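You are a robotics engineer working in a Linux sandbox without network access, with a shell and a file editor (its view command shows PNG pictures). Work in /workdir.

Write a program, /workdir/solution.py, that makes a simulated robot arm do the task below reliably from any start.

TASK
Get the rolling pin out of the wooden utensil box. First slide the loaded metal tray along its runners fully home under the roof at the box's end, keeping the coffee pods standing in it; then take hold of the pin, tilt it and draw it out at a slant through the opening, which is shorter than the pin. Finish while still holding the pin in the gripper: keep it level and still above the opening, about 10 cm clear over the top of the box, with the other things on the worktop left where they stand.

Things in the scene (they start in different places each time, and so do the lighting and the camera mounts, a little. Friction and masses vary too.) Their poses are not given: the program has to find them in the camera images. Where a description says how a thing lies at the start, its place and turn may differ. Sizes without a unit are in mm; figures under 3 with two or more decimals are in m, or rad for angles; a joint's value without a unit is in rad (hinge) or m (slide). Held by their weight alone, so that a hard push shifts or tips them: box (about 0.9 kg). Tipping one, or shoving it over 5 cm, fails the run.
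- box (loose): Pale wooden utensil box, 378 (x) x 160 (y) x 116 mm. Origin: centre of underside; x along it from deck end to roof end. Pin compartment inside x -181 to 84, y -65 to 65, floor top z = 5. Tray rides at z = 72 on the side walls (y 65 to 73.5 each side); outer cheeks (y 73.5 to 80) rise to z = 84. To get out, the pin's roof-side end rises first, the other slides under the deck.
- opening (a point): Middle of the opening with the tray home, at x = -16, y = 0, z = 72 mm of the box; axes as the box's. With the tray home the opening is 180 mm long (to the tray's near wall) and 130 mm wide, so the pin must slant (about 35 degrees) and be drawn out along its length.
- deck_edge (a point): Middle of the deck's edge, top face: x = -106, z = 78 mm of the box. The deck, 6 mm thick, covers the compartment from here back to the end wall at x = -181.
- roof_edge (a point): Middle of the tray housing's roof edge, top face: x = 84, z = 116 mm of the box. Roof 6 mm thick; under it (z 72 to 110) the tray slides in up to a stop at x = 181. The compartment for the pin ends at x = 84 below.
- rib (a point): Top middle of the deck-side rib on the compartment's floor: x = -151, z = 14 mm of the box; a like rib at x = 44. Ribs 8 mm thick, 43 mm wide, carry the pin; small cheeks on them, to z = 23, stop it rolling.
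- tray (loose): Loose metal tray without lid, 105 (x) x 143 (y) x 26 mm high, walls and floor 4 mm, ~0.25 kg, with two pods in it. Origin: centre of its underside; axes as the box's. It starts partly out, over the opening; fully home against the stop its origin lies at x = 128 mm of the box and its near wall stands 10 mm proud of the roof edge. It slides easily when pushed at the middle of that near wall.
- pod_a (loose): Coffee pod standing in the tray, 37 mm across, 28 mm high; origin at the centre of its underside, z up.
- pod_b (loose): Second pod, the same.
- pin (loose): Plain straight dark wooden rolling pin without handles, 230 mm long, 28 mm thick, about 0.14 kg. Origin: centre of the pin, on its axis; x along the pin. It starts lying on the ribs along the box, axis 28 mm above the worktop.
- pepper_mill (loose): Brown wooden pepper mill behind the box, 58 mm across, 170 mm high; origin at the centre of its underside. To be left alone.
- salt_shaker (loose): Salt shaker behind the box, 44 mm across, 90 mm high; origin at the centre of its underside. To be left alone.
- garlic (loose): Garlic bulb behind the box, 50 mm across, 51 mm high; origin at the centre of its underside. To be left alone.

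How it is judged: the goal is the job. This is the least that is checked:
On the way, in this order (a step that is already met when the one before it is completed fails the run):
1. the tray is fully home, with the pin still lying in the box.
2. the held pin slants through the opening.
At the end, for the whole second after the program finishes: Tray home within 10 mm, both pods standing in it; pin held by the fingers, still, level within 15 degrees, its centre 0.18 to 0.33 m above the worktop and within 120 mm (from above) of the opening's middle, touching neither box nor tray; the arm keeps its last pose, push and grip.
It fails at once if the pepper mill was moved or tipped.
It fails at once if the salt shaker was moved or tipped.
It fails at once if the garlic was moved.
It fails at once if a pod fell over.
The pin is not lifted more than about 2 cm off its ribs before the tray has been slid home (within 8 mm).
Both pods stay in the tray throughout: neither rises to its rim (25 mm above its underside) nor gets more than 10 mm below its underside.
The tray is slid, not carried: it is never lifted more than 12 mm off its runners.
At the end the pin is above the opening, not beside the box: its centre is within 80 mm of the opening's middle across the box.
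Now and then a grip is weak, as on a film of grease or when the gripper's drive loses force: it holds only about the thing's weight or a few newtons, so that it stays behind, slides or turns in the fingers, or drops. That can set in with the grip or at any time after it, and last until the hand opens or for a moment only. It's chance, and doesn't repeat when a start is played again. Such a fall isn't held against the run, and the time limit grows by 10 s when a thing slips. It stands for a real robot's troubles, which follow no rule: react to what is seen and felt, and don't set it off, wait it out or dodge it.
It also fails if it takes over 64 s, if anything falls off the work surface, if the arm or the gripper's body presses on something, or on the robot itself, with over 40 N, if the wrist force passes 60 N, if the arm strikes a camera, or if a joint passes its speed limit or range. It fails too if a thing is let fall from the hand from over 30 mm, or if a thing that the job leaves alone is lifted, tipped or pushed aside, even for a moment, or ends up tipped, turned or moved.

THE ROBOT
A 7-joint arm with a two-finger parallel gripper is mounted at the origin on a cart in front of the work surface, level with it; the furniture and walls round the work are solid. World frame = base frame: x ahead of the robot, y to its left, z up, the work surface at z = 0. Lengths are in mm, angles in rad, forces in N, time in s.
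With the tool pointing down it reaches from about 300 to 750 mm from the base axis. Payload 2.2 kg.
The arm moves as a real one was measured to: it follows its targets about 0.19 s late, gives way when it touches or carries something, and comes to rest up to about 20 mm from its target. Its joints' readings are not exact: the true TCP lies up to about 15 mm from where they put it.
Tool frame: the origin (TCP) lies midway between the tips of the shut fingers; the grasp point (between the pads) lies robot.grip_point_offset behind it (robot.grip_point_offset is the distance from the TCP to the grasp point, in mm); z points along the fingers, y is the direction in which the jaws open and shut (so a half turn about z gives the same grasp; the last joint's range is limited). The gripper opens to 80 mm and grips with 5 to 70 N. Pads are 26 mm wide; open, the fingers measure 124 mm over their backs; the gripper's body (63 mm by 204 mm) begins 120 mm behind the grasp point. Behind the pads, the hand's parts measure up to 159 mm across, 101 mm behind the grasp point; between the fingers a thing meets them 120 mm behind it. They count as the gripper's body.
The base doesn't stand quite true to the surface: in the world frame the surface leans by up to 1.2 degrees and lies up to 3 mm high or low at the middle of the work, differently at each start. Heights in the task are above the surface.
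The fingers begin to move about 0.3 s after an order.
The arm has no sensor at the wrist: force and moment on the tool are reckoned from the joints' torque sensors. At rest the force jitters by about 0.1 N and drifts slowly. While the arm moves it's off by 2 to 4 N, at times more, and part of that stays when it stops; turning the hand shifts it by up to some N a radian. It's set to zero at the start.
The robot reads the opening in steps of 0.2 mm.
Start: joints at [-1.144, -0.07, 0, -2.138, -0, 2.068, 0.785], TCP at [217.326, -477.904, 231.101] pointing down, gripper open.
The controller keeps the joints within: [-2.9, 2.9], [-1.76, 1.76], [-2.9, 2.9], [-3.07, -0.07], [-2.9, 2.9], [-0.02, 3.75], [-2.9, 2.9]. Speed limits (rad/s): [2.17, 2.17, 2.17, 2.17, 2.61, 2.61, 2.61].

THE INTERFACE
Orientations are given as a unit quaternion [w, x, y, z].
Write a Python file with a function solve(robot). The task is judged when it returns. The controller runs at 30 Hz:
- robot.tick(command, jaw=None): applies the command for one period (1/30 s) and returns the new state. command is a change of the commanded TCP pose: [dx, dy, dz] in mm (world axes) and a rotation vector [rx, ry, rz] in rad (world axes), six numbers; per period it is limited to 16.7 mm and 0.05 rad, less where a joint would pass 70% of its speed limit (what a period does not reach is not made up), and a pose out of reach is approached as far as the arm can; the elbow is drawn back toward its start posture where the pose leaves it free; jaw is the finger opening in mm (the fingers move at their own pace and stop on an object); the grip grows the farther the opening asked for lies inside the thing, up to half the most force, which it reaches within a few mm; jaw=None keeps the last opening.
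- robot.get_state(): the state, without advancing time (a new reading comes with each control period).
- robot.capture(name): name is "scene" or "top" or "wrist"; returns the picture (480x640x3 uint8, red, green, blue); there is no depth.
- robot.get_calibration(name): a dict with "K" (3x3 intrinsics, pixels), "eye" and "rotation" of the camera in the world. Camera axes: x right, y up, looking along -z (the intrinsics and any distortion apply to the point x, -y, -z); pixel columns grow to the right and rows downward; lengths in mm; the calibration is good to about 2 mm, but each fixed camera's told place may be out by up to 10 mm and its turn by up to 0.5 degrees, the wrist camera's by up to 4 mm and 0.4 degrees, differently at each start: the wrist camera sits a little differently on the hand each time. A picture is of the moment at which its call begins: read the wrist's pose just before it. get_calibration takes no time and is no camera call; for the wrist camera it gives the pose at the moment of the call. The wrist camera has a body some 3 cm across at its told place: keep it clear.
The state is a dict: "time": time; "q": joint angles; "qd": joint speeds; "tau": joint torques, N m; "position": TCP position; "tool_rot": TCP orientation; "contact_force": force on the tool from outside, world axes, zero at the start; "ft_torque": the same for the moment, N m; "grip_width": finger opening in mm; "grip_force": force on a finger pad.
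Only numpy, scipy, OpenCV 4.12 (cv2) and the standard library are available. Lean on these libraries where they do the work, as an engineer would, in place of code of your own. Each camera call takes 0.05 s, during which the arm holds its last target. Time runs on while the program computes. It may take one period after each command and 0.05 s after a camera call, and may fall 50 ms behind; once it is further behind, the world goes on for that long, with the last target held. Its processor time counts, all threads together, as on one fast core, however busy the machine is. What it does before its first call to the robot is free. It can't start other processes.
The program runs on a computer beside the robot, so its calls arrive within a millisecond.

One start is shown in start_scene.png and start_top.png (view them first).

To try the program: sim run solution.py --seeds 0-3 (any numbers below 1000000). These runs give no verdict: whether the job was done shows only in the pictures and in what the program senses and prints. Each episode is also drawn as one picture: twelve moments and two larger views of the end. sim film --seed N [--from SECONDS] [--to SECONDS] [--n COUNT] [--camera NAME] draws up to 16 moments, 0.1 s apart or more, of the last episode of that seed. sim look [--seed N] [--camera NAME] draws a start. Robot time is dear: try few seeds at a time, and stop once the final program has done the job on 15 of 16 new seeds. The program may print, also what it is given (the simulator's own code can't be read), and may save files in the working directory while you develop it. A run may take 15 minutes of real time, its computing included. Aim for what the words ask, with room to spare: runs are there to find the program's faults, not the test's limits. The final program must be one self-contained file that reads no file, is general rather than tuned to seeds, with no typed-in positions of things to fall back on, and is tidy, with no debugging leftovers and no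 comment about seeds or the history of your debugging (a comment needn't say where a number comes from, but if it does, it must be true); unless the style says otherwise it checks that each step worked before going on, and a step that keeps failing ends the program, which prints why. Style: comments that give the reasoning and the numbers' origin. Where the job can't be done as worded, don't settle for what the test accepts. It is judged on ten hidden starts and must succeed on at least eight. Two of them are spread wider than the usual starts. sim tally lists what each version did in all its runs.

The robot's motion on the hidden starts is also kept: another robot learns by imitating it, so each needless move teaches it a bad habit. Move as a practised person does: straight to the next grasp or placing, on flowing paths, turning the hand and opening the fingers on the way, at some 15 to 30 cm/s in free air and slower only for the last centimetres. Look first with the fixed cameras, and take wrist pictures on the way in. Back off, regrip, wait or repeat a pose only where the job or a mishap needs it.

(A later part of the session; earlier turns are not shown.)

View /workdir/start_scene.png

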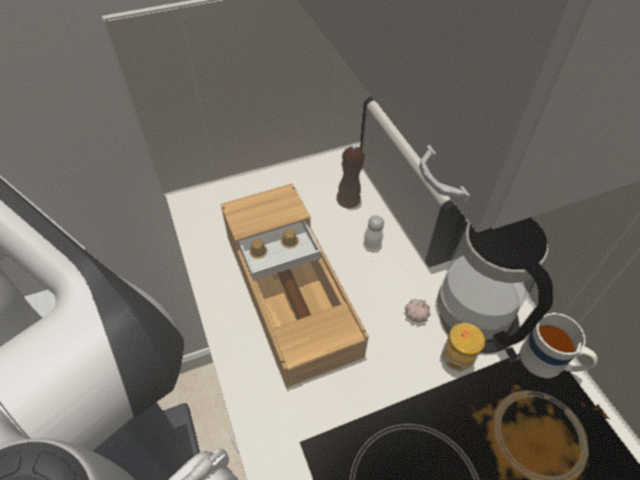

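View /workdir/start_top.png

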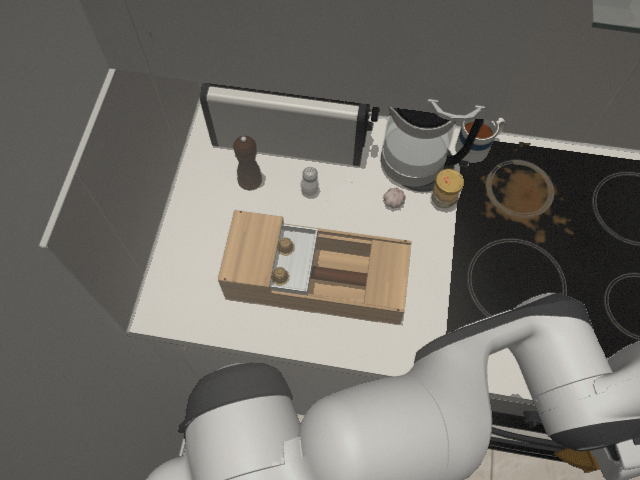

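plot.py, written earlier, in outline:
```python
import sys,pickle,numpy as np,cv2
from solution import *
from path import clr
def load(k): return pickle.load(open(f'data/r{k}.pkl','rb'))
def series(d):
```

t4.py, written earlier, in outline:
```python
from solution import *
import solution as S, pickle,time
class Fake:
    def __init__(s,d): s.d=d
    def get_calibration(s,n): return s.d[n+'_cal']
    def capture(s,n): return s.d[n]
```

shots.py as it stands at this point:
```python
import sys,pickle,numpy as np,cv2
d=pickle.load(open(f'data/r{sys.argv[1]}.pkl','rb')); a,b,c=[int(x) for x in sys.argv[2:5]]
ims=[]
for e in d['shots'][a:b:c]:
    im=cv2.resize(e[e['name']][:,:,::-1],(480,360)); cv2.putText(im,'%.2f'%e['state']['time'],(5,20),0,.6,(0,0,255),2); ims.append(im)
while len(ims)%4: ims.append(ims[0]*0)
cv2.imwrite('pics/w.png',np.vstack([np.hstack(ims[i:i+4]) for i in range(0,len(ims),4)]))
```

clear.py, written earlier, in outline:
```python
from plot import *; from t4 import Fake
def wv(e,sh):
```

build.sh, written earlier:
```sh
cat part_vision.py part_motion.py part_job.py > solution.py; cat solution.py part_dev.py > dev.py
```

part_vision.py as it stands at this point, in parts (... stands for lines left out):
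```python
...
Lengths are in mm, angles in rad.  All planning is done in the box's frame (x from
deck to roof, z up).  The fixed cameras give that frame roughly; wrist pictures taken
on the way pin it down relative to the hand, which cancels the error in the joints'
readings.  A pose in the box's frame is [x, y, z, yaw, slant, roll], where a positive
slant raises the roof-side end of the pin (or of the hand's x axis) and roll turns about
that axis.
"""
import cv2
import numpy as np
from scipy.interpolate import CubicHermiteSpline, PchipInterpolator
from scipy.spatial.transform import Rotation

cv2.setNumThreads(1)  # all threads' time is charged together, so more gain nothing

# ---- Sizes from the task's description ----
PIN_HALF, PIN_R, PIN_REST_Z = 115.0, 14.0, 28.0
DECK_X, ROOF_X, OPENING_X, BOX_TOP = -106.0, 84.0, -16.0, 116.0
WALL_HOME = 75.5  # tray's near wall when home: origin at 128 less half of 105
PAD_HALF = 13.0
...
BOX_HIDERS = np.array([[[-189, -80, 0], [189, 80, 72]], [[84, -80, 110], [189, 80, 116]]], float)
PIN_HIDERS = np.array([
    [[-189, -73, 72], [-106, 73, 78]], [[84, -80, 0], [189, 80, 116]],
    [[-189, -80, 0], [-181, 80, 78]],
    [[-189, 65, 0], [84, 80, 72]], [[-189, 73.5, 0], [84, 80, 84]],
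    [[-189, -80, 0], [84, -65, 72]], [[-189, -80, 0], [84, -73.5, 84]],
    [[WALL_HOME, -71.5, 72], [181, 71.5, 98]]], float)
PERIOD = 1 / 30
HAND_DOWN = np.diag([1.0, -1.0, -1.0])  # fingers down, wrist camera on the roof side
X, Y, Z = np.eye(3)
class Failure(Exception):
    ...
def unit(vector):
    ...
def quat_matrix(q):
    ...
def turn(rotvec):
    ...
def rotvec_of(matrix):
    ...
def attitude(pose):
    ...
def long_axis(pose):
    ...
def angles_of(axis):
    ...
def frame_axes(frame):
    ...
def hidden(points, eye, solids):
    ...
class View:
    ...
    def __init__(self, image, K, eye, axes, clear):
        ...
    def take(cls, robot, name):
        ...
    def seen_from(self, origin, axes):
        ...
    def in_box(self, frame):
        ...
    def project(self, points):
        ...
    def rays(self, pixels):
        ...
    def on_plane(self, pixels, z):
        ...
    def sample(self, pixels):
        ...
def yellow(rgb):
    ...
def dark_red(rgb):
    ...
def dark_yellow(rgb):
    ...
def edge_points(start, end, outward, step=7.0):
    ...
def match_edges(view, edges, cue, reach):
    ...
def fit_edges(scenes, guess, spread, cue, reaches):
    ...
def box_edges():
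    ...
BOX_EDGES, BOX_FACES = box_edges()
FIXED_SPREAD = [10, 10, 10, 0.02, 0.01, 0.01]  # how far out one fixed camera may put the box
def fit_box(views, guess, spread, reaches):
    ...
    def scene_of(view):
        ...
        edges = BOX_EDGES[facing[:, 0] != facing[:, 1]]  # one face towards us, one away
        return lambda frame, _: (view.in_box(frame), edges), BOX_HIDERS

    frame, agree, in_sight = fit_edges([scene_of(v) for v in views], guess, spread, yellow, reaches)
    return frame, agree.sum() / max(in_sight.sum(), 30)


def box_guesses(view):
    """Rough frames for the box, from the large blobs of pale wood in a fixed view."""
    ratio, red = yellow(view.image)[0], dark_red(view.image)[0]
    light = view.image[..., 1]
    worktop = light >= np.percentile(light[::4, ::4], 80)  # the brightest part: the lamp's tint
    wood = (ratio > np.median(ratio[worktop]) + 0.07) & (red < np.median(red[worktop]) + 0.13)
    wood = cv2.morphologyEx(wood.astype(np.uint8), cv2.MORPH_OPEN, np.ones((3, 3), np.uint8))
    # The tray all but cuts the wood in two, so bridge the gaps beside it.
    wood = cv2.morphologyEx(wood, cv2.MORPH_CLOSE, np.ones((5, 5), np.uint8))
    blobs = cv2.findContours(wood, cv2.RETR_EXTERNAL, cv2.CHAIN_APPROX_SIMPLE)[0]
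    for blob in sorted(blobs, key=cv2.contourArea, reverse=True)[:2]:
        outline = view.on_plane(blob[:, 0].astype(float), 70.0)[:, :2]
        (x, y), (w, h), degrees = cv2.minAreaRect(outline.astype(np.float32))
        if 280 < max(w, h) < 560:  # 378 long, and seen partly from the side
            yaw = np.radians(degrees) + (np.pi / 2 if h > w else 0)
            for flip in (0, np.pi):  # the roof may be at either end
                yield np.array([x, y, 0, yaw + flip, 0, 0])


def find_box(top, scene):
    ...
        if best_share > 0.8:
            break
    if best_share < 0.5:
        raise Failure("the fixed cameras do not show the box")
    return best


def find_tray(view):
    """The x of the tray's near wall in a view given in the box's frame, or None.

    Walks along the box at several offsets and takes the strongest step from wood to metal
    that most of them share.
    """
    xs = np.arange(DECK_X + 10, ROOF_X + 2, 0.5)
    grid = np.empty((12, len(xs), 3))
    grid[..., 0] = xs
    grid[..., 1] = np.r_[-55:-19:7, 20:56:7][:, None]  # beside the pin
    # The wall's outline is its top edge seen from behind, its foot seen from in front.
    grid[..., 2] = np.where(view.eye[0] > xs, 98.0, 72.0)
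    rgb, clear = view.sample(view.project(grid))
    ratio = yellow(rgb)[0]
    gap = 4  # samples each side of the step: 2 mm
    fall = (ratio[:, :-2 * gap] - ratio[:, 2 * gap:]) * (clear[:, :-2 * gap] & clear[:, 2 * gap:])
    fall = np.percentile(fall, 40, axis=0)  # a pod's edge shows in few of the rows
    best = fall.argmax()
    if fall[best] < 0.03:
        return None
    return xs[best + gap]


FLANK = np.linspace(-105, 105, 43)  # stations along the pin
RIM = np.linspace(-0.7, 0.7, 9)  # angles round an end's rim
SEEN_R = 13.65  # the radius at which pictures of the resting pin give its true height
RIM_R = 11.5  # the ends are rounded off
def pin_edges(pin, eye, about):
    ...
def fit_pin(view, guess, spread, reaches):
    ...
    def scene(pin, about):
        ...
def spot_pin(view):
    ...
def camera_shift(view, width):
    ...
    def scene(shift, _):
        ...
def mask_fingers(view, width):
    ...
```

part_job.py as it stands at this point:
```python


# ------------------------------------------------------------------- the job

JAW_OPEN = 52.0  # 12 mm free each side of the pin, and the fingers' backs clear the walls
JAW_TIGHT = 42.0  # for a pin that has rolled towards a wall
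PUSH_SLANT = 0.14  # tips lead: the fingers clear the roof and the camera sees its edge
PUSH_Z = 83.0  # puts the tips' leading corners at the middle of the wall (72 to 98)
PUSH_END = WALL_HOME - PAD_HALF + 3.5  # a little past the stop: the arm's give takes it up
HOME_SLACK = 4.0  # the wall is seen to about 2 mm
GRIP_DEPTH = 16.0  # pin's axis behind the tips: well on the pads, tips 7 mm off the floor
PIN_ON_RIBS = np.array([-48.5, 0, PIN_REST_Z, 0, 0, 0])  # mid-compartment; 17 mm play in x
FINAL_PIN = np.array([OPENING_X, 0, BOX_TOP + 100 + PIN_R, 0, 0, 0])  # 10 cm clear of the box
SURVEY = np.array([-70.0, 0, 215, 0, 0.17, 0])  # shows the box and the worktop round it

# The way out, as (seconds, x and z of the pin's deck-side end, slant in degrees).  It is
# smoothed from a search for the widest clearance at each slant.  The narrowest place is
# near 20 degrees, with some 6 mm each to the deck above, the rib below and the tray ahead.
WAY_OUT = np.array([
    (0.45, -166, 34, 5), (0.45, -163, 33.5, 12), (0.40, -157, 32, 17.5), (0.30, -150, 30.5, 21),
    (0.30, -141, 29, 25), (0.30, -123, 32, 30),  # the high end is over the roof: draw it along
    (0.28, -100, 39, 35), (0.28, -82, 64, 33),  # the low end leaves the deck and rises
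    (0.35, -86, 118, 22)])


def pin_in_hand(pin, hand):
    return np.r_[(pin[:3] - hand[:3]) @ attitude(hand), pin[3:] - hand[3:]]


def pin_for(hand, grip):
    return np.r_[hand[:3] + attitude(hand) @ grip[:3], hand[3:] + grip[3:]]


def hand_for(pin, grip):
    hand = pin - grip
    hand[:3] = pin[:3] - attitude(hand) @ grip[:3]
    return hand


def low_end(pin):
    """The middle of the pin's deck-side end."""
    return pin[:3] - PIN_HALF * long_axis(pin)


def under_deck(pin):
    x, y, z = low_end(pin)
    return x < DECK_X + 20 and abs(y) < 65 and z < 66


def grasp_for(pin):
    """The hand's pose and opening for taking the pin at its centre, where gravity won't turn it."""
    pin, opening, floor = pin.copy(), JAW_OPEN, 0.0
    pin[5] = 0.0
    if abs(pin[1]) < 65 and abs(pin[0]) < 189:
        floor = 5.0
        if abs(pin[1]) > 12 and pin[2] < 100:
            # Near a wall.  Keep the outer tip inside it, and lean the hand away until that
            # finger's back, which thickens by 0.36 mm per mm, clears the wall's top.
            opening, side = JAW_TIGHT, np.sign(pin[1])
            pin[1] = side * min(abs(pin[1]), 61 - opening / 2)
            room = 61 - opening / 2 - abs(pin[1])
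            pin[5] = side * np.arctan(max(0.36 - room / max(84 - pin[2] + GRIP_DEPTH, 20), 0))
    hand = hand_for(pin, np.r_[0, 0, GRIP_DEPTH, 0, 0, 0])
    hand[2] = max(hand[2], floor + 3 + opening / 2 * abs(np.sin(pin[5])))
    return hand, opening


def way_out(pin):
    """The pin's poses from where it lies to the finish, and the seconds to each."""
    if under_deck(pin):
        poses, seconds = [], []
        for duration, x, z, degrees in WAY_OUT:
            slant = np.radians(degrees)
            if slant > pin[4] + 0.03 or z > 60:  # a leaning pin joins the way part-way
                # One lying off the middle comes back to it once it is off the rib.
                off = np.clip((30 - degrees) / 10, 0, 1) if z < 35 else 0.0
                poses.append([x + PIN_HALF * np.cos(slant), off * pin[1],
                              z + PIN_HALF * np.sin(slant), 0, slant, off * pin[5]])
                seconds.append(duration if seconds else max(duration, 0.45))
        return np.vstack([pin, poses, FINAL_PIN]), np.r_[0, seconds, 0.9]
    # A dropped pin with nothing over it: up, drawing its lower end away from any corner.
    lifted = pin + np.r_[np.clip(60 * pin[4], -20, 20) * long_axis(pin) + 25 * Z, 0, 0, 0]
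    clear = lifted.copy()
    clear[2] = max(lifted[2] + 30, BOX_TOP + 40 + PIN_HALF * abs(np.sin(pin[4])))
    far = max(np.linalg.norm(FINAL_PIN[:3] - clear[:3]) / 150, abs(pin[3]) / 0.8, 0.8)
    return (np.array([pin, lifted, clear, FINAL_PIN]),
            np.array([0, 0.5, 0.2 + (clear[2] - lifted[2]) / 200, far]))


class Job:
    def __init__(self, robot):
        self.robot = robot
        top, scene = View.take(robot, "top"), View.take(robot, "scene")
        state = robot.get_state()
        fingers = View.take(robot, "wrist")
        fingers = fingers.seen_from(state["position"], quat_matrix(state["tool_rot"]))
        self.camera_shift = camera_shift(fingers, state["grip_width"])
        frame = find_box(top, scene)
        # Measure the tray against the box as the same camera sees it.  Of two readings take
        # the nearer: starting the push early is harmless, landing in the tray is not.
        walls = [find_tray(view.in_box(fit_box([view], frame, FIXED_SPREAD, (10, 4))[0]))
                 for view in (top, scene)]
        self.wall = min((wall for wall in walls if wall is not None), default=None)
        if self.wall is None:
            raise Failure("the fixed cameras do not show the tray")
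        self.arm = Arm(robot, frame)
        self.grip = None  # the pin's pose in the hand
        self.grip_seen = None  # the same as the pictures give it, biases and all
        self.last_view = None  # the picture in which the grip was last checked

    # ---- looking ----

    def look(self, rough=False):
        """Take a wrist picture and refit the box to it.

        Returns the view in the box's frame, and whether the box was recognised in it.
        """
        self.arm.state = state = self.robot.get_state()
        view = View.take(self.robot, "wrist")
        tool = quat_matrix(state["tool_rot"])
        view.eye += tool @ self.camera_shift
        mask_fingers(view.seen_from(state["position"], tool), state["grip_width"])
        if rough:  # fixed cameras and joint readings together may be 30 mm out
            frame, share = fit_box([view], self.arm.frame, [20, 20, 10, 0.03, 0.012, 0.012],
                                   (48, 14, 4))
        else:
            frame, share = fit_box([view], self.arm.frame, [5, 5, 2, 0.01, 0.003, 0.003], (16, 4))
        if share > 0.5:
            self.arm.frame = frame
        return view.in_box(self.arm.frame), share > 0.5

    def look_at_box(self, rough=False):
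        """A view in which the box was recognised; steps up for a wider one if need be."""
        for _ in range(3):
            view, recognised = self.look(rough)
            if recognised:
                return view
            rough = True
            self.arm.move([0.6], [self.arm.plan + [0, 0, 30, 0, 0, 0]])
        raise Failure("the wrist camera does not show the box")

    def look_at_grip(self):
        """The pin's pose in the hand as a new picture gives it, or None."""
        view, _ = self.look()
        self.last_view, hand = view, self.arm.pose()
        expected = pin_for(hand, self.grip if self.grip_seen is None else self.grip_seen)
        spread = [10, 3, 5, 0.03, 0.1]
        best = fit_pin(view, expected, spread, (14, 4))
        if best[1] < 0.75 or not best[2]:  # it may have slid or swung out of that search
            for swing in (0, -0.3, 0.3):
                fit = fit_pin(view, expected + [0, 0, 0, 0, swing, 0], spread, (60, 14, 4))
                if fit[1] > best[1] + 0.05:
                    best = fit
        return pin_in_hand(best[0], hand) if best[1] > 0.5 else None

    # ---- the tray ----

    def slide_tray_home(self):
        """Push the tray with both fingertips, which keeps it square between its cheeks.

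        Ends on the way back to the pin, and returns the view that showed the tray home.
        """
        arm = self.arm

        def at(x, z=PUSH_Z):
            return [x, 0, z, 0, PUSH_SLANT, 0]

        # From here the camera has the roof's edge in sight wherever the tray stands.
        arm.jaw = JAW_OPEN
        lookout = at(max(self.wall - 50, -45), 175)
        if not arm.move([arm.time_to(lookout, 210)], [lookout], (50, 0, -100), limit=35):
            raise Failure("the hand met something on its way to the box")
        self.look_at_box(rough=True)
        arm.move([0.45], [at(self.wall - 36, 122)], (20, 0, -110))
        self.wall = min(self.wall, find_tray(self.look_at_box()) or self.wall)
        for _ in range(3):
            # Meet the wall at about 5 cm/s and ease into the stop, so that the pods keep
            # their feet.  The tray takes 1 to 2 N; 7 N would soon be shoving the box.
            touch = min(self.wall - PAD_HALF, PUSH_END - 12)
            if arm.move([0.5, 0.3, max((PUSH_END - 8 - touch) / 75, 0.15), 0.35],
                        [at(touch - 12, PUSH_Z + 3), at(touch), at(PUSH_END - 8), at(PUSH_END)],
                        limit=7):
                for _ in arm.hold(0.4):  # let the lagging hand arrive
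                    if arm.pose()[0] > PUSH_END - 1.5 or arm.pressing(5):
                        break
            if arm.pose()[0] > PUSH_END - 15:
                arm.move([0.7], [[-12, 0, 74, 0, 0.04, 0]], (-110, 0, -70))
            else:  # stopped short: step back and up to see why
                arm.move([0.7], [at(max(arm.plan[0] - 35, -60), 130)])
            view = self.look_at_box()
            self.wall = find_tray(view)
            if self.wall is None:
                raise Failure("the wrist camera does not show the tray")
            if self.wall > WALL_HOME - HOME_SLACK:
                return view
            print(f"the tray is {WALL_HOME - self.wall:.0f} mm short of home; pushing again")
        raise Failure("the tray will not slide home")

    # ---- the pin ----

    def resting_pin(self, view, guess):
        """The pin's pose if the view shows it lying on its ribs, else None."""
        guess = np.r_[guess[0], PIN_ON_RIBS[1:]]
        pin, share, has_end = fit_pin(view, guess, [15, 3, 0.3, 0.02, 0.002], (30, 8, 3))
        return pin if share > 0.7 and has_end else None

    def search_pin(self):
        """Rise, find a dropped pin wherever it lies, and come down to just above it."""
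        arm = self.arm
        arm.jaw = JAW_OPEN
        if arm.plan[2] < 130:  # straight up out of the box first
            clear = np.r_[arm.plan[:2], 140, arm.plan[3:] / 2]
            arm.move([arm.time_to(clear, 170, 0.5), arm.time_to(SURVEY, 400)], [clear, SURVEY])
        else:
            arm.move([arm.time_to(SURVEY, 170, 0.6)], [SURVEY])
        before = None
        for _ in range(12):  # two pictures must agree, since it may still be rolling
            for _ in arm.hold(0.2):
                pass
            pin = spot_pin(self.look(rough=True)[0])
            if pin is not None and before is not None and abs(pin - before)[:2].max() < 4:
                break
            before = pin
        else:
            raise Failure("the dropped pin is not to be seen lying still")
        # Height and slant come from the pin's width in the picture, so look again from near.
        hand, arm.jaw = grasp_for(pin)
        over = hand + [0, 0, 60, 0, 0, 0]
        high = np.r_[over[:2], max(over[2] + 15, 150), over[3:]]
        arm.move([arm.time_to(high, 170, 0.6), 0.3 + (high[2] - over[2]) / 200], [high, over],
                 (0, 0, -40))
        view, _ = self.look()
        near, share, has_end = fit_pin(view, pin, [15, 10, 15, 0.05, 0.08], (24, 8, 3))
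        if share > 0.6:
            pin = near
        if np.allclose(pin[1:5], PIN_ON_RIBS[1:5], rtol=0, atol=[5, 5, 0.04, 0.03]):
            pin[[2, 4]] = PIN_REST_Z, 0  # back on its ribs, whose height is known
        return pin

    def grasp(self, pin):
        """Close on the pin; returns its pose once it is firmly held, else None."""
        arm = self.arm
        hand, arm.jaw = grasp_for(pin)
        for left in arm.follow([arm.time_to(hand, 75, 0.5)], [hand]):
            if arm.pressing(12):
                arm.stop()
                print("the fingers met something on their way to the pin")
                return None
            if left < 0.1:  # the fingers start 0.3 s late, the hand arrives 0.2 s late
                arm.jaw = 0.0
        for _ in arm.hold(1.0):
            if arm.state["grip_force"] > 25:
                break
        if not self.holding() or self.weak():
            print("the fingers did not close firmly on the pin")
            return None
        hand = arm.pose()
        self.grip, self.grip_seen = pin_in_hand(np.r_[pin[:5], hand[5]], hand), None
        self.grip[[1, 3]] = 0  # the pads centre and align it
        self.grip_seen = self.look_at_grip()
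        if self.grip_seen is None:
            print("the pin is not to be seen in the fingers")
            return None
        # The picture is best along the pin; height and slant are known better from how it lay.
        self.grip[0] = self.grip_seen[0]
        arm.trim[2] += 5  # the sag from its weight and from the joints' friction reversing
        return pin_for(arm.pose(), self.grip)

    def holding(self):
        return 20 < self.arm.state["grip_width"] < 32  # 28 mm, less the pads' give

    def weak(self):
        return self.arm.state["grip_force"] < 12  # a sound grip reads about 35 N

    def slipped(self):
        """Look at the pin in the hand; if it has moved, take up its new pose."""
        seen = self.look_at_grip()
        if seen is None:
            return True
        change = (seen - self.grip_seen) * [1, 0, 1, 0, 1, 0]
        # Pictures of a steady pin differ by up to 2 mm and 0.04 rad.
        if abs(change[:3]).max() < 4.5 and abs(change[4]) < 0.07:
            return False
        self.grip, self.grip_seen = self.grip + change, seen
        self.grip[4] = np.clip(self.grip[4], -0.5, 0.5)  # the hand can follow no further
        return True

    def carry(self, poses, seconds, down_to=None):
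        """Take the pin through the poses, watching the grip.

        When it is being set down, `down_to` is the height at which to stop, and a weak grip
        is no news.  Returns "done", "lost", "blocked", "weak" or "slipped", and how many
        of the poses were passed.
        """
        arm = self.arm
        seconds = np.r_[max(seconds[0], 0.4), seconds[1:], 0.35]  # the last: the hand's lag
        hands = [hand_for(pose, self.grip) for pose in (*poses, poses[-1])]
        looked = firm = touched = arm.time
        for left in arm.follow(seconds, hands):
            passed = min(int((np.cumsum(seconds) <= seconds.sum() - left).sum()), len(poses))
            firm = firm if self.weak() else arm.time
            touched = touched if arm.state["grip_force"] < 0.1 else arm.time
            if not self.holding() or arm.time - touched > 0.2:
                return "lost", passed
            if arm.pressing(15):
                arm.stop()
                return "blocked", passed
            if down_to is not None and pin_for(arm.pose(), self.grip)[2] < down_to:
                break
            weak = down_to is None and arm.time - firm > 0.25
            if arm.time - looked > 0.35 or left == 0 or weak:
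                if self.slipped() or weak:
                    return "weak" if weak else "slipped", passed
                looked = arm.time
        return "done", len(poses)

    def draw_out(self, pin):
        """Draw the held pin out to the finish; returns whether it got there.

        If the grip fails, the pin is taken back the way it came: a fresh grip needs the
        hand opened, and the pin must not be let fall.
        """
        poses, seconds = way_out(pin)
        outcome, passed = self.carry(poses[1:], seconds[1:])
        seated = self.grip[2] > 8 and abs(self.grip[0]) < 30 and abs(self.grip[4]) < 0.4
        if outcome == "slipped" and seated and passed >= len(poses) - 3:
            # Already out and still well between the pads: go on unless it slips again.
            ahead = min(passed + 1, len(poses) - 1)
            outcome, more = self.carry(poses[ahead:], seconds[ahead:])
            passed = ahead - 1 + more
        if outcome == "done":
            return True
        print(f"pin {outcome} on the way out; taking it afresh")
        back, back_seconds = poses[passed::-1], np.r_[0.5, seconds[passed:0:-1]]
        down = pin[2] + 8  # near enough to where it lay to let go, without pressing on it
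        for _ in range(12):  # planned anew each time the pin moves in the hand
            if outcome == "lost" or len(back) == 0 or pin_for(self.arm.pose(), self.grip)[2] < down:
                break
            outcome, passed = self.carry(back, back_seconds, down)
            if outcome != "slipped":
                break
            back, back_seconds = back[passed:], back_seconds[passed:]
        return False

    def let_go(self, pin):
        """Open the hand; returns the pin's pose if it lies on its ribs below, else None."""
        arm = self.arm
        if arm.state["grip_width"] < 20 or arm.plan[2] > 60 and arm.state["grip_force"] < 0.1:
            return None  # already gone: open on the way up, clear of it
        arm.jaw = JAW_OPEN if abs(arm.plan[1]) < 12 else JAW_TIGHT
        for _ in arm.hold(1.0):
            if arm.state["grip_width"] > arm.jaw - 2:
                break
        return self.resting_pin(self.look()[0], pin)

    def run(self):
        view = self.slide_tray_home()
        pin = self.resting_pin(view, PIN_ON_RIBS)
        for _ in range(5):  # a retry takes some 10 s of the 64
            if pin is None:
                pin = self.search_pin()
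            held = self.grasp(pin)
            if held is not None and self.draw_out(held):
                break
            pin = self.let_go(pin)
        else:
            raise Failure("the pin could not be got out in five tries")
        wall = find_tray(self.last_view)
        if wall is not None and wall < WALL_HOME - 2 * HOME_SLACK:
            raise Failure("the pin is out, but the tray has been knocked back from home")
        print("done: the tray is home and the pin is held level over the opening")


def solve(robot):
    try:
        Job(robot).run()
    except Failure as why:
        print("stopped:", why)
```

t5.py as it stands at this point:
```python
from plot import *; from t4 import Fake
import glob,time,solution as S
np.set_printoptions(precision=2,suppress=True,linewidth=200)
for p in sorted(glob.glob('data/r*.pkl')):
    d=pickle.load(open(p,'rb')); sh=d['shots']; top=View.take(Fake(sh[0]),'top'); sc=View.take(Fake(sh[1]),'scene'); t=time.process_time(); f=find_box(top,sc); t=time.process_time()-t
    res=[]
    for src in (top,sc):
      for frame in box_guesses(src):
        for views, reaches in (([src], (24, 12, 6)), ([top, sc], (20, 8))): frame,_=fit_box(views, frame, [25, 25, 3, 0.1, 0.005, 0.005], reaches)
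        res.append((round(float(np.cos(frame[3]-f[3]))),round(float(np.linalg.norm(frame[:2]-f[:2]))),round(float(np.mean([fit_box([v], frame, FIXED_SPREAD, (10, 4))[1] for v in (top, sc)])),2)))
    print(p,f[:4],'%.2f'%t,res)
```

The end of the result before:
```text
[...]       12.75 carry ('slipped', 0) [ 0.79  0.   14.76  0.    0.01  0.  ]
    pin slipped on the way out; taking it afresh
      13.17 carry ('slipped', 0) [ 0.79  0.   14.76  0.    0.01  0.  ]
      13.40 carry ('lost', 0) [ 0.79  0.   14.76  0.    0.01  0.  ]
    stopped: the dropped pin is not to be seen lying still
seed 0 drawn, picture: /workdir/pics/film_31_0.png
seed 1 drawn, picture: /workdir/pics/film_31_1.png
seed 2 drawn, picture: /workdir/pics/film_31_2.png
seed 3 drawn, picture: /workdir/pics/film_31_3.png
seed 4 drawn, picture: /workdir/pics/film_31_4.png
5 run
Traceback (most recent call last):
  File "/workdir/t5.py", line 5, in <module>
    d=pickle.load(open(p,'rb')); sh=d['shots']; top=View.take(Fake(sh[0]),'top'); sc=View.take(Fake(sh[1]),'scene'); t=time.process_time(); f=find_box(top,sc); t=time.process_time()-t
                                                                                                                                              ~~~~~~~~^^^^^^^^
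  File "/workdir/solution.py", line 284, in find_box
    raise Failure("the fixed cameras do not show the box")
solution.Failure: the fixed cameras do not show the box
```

```bash
cd /workdir; cat > t6.py <<'E'
from plot import *; from t4 import Fake
d=load(14486)
print([(round(l['time'],2),round(l['grip_width'],1),round(l['grip_force'],1),l['jaw']) for l in d['log'] if 7.6<l['time']<8.9])
sh=load(13292)['shots']; ims=[]
for v in (View.take(Fake(sh[0]),'top'),View.take(Fake(sh[1]),'scene')):
    ratio,red=yellow(v.image)[0],dark_red(v.image)[0]; light=v.image[...,1]; w=light>=np.percentile(light,80)
    print(np.median(ratio[w]),np.median(red[w]),list(box_guesses(v)))
    ims+=[v.image[:,:,::-1].astype(np.uint8),np.dstack([(ratio>np.median(ratio[w])+.07),(red<np.median(red[w])+.13),w]).astype(np.uint8)*255]
cv2.imwrite('pics/z.png',np.vstack([np.hstack(ims[:2]),np.hstack(ims[2:])]))
E
python3 t6.py; python3 shots.py 18118 14 26 1
```

View /workdir/pics/z.png

View /workdir/pics/w.png

View /workdir/pics/film_31_3.png

```text
[(7.63, 29.8, 0.9, 0.0), (7.67, 26.4, 6.4, 0.0), (7.7, 25.0, 35.0, 0.0), (7.78, 25.0, 35.0, 0.0), (7.82, 25.0, 35.0, 0.0), (7.85, 25.0, 35.0, 0.0), (7.88, 25.0, 16.4, 0.0), (7.92, 25.5, 11.9, 0.0), (7.95, 25.7, 11.0, 0.0), (7.98, 25.7, 10.7, 0.0), (8.02, 25.7, 10.7, 0.0), (8.05, 25.7, 10.7, 0.0), (8.08, 25.7, 10.7, 0.0), (8.12, 25.7, 10.7, 0.0), (8.2, 25.7, 10.7, 0.0), (8.28, 25.7, 10.7, 52.0), (8.32, 25.7, 10.7, 52.0), (8.35, 25.7, 10.7, 52.0), (8.38, 23.6, 35.0, 52.0), (8.42, 23.6, 35.0, 52.0), (8.45, 23.6, 35.0, 52.0), (8.48, 23.6, 35.0, 52.0), (8.52, 23.6, 35.0, 52.0), (8.55, 23.6, 35.0, 52.0), (8.58, 25.0, 14.9, 52.0), (8.62, 27.2, 1.9, 52.0), (8.65, 29.9, 0.0, 52.0), (8.68, 33.0, 0.6, 52.0), (8.72, 36.2, 0.0, 52.0), (8.75, 39.4, 0.0, 52.0), (8.78, 42.7, 0.0, 52.0), (8.82, 46.1, 0.0, 52.0), (8.85, 49.0, 0.0, 52.0), (8.88, 50.5, 0.0, 52.0)]
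-0.0034910003 -0.015746597 [array([1128.256, -581.57 ,    0.   ,    3.056,    0.   ,    0.   ]), array([1128.256, -581.57 ,    0.   ,    6.198,    0.   ,    0.   ])]
0.0018681604 -0.013028137 []
```

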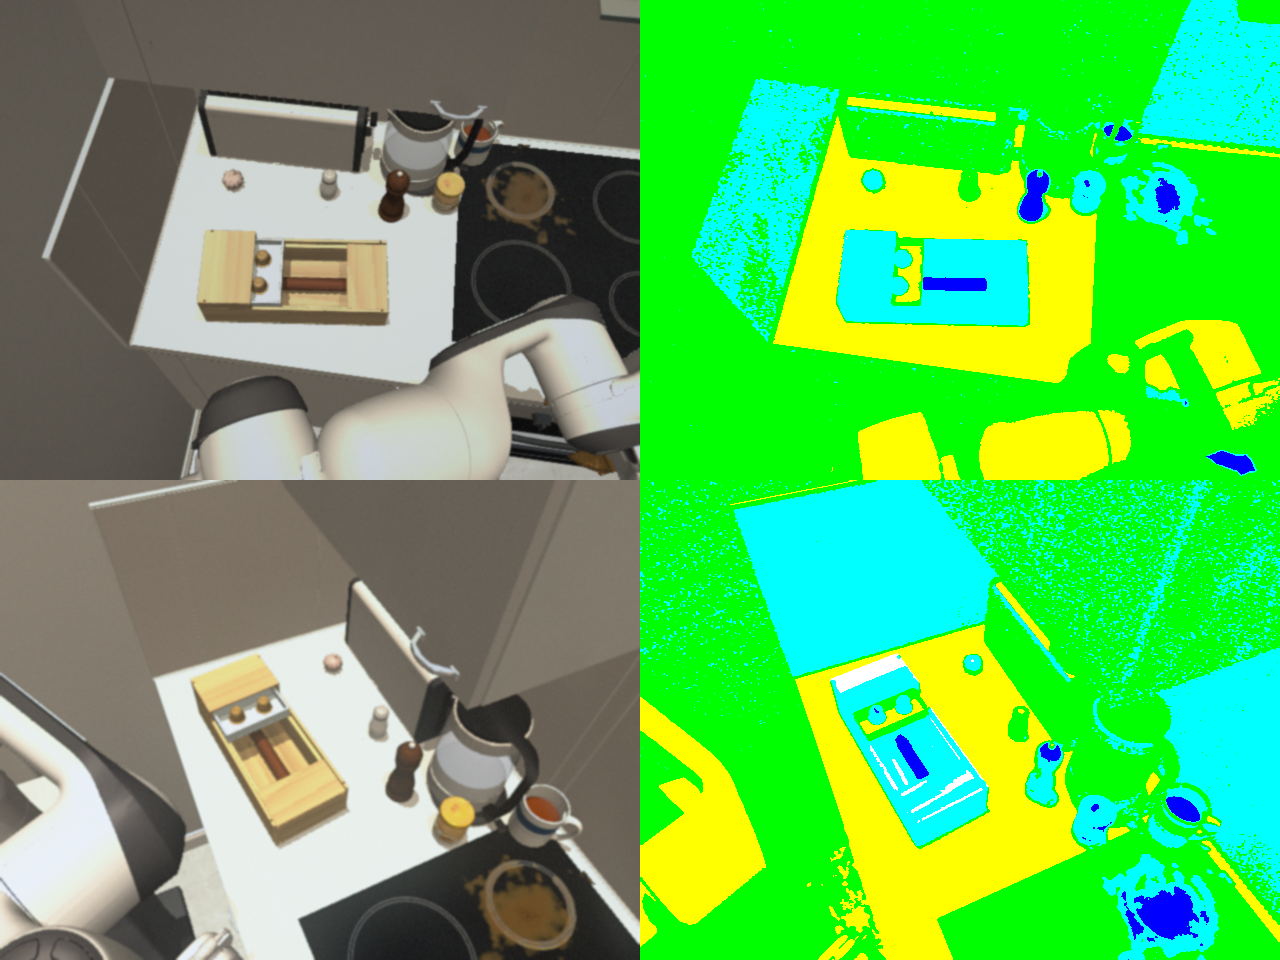

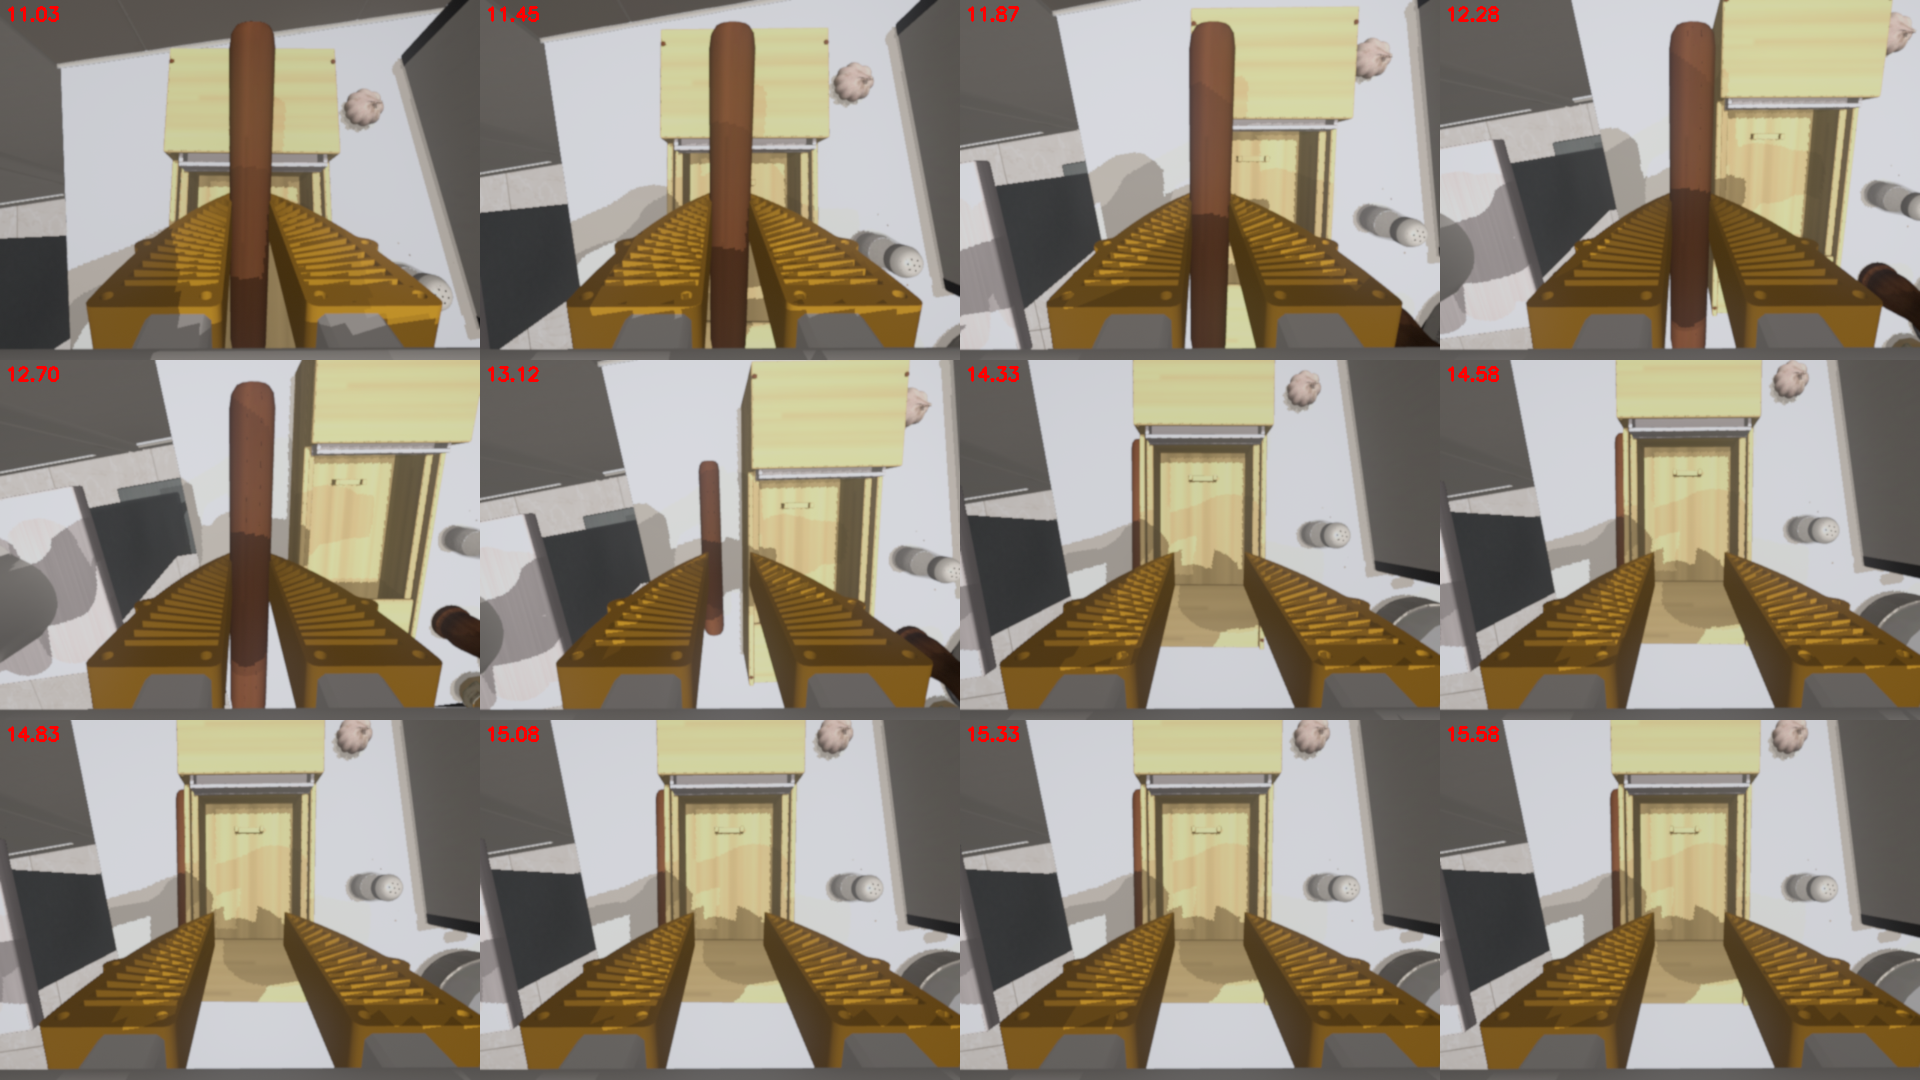

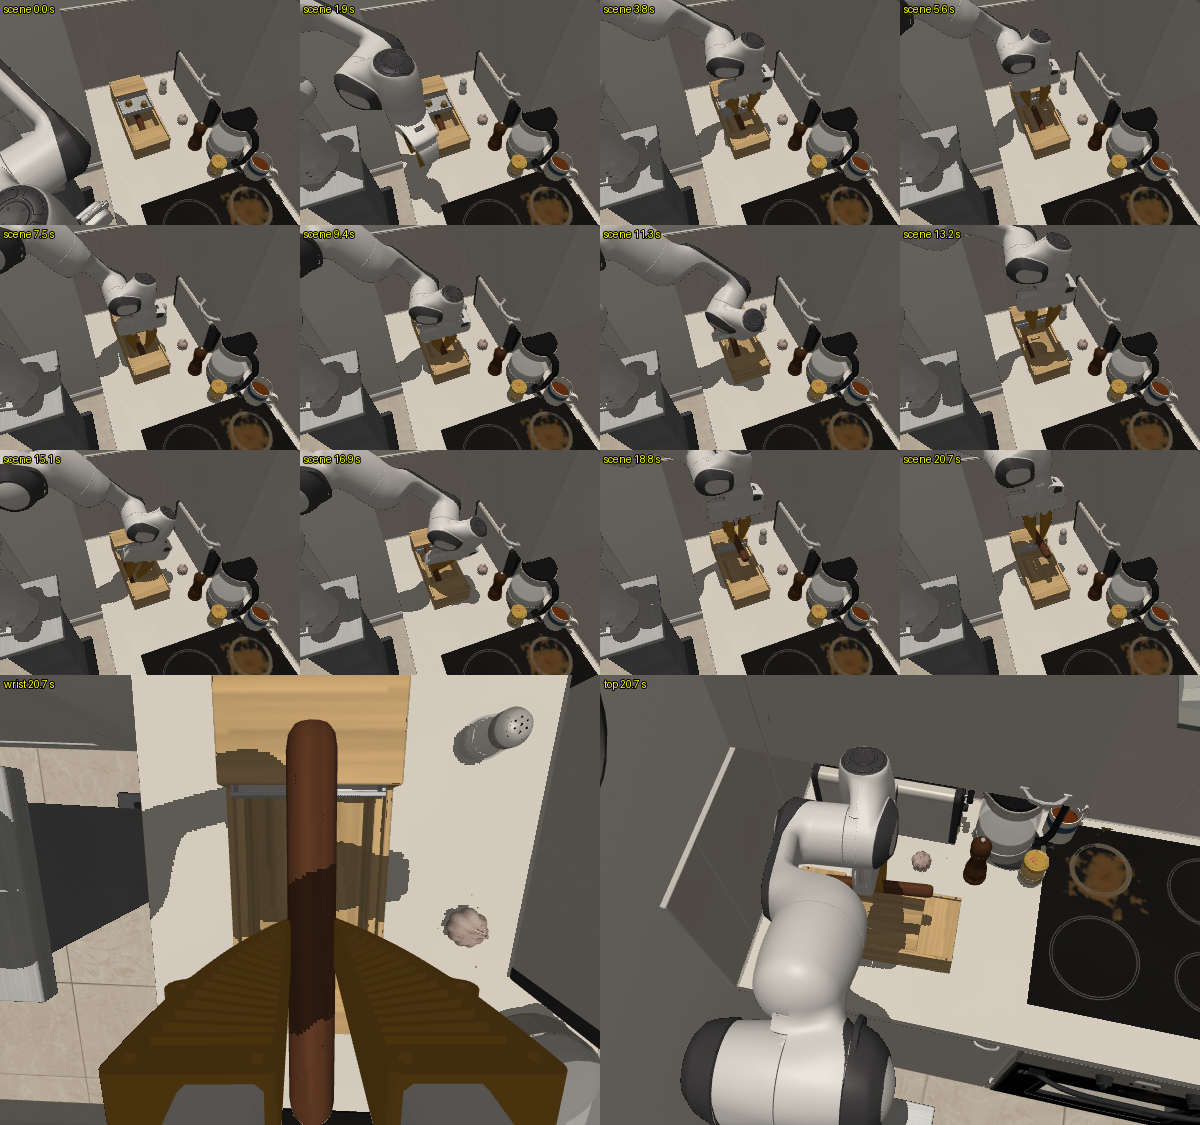

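```bash
cd /workdir; python3 - <<'E'
def rep(a,b):
    global s
    assert s.count(a)==1,a
    s=s.replace(a,b)
s=open('part_vision.py').read()
a=s.index('def box_guesses('); b=s.index('def find_tray')
s=s[:a]+'''def box_guesses(view, margin):
    """Rough frames for the box, from the box-sized blobs of pale wood in a fixed view.

    Wood is what is yellower than the worktop by `margin`, but not as red as the pepper mill.
    """
    ratio, red = yellow(view.image)[0], dark_red(view.image)[0]
    light = view.image[..., 1]
    worktop = light >= np.percentile(light[::4, ::4], 80)  # the brightest part: the lamp's tint
    wood = (ratio > np.median(ratio[worktop]) + margin) & (red < np.median(red[worktop]) + 0.15)
    wood = cv2.morphologyEx(wood.astype(np.uint8), cv2.MORPH_OPEN, np.ones((3, 3), np.uint8))
    # The tray all but cuts the wood in two, so bridge the gaps beside it.
    wood = cv2.morphologyEx(wood, cv2.MORPH_CLOSE, np.ones((5, 5), np.uint8))
    blobs = cv2.findContours(wood, cv2.RETR_EXTERNAL, cv2.CHAIN_APPROX_SIMPLE)[0]
    for blob in sorted(blobs, key=cv2.contourArea, reverse=True)[:8]:
        outline = view.on_plane(blob[:, 0].astype(float), 70.0)[:, :2]
        (x, y), (w, h), degrees = cv2.minAreaRect(outline.astype(np.float32))
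        # 378 by 160, but seen partly from the side; and within the arm's reach.
        if 280 < max(w, h) < 560 and 110 < min(w, h) < 300 and np.hypot(x, y) < 850:
            yaw = np.radians(degrees) + (np.pi / 2 if h > w else 0)
            for flip in (0, np.pi):  # the roof may be at either end
                yield np.array([x, y, 0, yaw + flip, 0, 0])


def find_box(top, scene):
    """The box's frame from the fixed cameras, with nothing known beforehand."""
    best, best_share = None, 0.0
    # Warm light makes the walls pass for wood, glare bleaches the box: try several margins.
    for margin, source in itertools.product((0.09, 0.13, 0.06), (top, scene)):
        for frame in box_guesses(source, margin):
            for views, reaches in (([source], (24, 12, 6)), ([top, scene], (20, 8))):
                frame, _ = fit_box(views, frame, [25, 25, 3, 0.1, 0.005, 0.005], reaches)
            # The two cameras disagree by their mounting errors, so judge each alone.
            share = np.mean([fit_box([v], frame, FIXED_SPREAD, (10, 4))[1] for v in (top, scene)])
            if share > best_share:
                best, best_share = frame, share
        if best_share > 0.8:  # a fit with the ends swapped scores about 0.65
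            break
    if best_share < 0.5:
        raise Failure("the fixed cameras do not show the box")
    return best


'''+s[b:]
rep("import cv2\n","import itertools\n\nimport cv2\n")
open('part_vision.py','w').write(s)

s=open('part_job.py').read()
a=s.index('def grasp_for('); b=s.index('def way_out')
s=s[:a]+'''def floor_under(pin):
    """The least height of what the pin lies on: the box's floor, or the worktop."""
    return 5.0 if abs(pin[1]) < 80 and abs(pin[0]) < 189 else 0.0


def grasp_for(pin):
    """The hand's pose and opening for taking the pin at its centre, where gravity won't turn it."""
    pin, opening = np.r_[pin[:5], 0], JAW_OPEN
    inside = abs(pin[1]) < 72
    to_wall = np.sign(pin[1]) * (1 if inside else -1)
    gap = 65 - abs(pin[1]) if inside else abs(pin[1]) - 80
    if gap < 53 and abs(pin[0]) < 200 and pin[2] < 90:
        # It has rolled near a side wall.  Keep the tip 4 mm off that wall, and lean the hand
        # away until the finger's back, which thickens by 0.36 mm per mm, clears the wall's top.
        opening = JAW_TIGHT
        room = gap - 4 - opening / 2
        pin[1] += to_wall * min(room, 0)
        pin[5] = to_wall * np.arctan(max(0.36 - max(room, 0) / (100 - pin[2]), 0))
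    hand = hand_for(pin, np.r_[0, 0, GRIP_DEPTH, 0, 0, 0])
    hand[2] = max(hand[2], floor_under(pin) + 2 + opening / 2 * abs(np.sin(pin[5])))
    return hand, opening


'''+s[b:]
rep('''SURVEY = np.array([-70.0, 0, 215, 0, 0.17, 0])  # shows the box and the worktop round it
''','''# Where to look for a dropped pin: over the box, then down each of its sides.
LOOKOUTS = np.array([[-70, y, 215, 0, 0.17, 0] for y in (0, 120, -120)])
''')
a=s.index('    def search_pin('); b=s.index('        # Height and slant come from')
s=s[:a]+'''    def still_pin(self):
        """The dropped pin's pose as seen from here once it has stopped rolling, or None."""
        before, misses = None, 0
        for _ in range(20):
            for _ in self.arm.hold(0.2):
                pass
            pin = spot_pin(self.look(rough=True)[0])
            misses += pin is None
            if misses == 3:
                return None
            if pin is not None and before is not None and abs(pin - before)[:2].max() < 4:
                break
            before = pin
        return pin

    def search_pin(self):
        """Rise, find a dropped pin wherever it lies, and come down to just above it."""
        arm = self.arm
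        arm.jaw = JAW_OPEN
        for lookout in LOOKOUTS:
            if arm.plan[2] < 130:  # straight up out of the box first
                clear = np.r_[arm.plan[:2], 140, arm.plan[3:] / 2]
                arm.move([arm.time_to(clear, 170, 0.5), arm.time_to(lookout, 400)], [clear, lookout])
            else:
                arm.move([arm.time_to(lookout, 170, 0.6)], [lookout])
            pin = self.still_pin()
            if pin is not None:
                break
        else:
            raise Failure("the dropped pin is nowhere to be seen")
'''+s[b:]
rep('''        near, share, has_end = fit_pin(''','''        near, share, _ = fit_pin(''')
rep('''            pin[[2, 4]] = PIN_REST_Z, 0  # back on its ribs, whose height is known
''','''            pin[[2, 4]] = PIN_REST_Z, 0  # back on its ribs, whose height is known
        # Neither end can be below the floor.
        lowest = floor_under(pin) + PIN_R
        pin[2] = max(pin[2], lowest)
        steepest = np.arcsin(min((pin[2] - lowest + 2) / PIN_HALF, 1))
        pin[4] = np.clip(pin[4], -steepest, steepest)
''')
rep('''        expected = pin_for(hand, self.grip if self.grip_seen is None else self.grip_seen)
        spread = [10, 3, 5, 0.03, 0.1]
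''','''        if self.grip_seen is None:
            expected, spread = pin_for(hand, self.grip), [10, 3, 5, 0.03, 0.1]
        else:  # between the pads it can slide and swing, but not move sideways
            expected, spread = pin_for(hand, self.grip_seen), [10, 0.1, 5, 0.001, 0.1]
''')
rep('''        self.grip[0] = self.grip_seen[0]
''','''        self.grip[0] = self.grip_seen[0]
        if abs(self.grip_seen[2] - self.grip[2]) > 4:  # unless the fingers have shifted it
            self.grip[2] = self.grip_seen[2]
''')
rep('''< 12  # a sound grip reads about 35 N''','''< 5  # sound, it reads 35 N; the pin weighs 1.4''')
rep('''    def carry(self, poses, seconds, down_to=None):
        """Take the pin through the poses, watching the grip.

        When it is being set down, `down_to` is the height at which to stop, and a weak grip
        is no news.  Returns "done", "lost", "blocked", "weak" or "slipped", and how many
        of the poses were passed.
        """''','''    def carry(self, poses, seconds, down_to=None):
        """Take the pin through the poses, watching the grip.

        When it is being set down, `down_to` is the height at which to stop, and a weak grip
        is no news.  Returns "done", "lost", "blocked", "weak" or "slipped", and how many
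        of the poses were passed.
        """''')
open('part_job.py','w').write(s)
E
sh build.sh; sed -i 's/box_guesses(src)/box_guesses(src,0.09)/' t5.py; python3 t5.py
cat > t7.py <<'E'
from clear import *
np.set_printoptions(precision=2,suppress=True,linewidth=200)
import glob
for p in sorted(glob.glob('data/r*.pkl')):
    S=pickle.load(open(p,'rb'))['shots']; e=S[2]; s=e['state']; sh=camera_shift(View.take(Fake(e),'wrist').seen_from(s['position'],quat_matrix(s['tool_rot'])),s['grip_width'])
    def hp6(s,f):
        A=frame_axes(f); h=A.T@quat_matrix(s['tool_rot'])@HAND_DOWN; return np.r_[(s['position']-f[:3])@A,angles_of(h[:,0]),np.arctan2(h[2,1],h[2,2])]
    res={0:[],1:[]}; ref=None; sh_=[]
    for e in S[6:]:
        if e['state']['grip_force']<20: ref=None; continue
        v=wv(e,sh).in_box(e['frame']); h=hp6(e['state'],e['frame'])
        if ref is None: ref=pin_in_hand(fit_pin(v,pin_for(h,np.r_[0,0,16,0,0,0]),[10,3,5,.03,.1],(14,4))[0],h); continue
        for i,sp in enumerate(([10,3,5,.03,.1],[10,.1,5,.001,.1])):
            r=fit_pin(v,pin_for(h,ref),sp,(14,4)); res[i].append(np.r_[(pin_in_hand(r[0],h)-ref)[[0,2,4]],1-r[1]])
    print(p,np.abs(res[0]).max(0),np.abs(res[1]).max(0))
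E
python3 t7.py
```

```text
data/r11184.pkl [444.84  26.77   4.39   1.45] 0.05 [(1, 0, 0.99), (-1, 2, 0.65), (1, 0, 0.99), (-1, 2, 0.65)]
data/r13292.pkl [493.01  10.44  -2.69   1.68] 0.04 [(1, 0, 0.86), (-1, 4, 0.5), (1, 1, 0.86), (-1, 4, 0.5)]
data/r14486.pkl [490.48  13.21   2.87   1.41] 0.04 [(1, 0, 0.97), (-1, 2, 0.6), (1, 0, 0.97), (-1, 115, 0.41)]
data/r18118.pkl [535.68  56.34  -2.01   1.4 ] 0.04 [(1, 0, 0.93), (-1, 1, 0.6), (1, 1, 0.93), (-1, 1, 0.6)]
data/r20549.pkl [450.47  94.39  -2.35   1.48] 0.04 [(1, 0, 0.99), (-1, 0, 0.61), (1, 0, 0.99), (-1, 0, 0.61)]
data/r20609.pkl [520.44  49.04  -1.85   1.6 ] 0.04 [(1, 0, 0.84), (-1, 2, 0.43), (1, 0, 0.84), (-1, 9, 0.45)]
data/r21264.pkl [506.75 -28.14 -12.62   1.75] 0.04 [(1, 0, 0.95), (-1, 6, 0.56), (1, 0, 0.95), (-1, 7, 0.56)]
data/r3478.pkl [526.63 107.34  -3.05   1.52] 0.04 [(1, 0, 0.94), (-1, 1, 0.56), (1, 0, 0.94), (-1, 2, 0.56)]
data/r3521.pkl [459.26 -77.16   7.1    1.69] 0.04 [(1, 0, 0.87), (-1, 6, 0.53), (1, 0, 0.87), (-1, 6, 0.53)]
data/r5896.pkl [516.29  74.65  12.9    1.37] 0.06 [(1, 0, 0.93), (-1, 7, 0.6), (1, 2, 0.91), (-1, 102, 0.4)]
data/r11184.pkl [0.48 1.01 0.02 0.06] [0.42 0.85 0.01 0.06]
data/r13292.pkl [0.22 0.88 0.01 0.1 ] [2.66 0.43 0.08 0.31]
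data/r14486.pkl [0.46 1.85 0.02 0.16] [0.53 1.01 0.01 0.16]
data/r18118.pkl [3.76 4.7  0.1  0.23] [1.86 0.91 0.06 0.2 ]
data/r20549.pkl [0.37 0.98 0.01 0.09] [1.65 0.35 0.07 0.14]
data/r20609.pkl [1.35 3.44 0.03 0.04] [6.21 1.27 0.22 0.49]
data/r21264.pkl [0.86 0.67 0.03 0.11] [3.12 1.6  0.11 0.3 ]
data/r3478.pkl [0.36 0.51 0.01 0.15] [0.28 0.46 0.01 0.15]
data/r3521.pkl [0.29 0.47 0.02 0.07] [0.37 0.7  0.02 0.05]
data/r5896.pkl [0.33 1.22 0.01 0.  ] [0.36 0.51 0.01 0.02]
```

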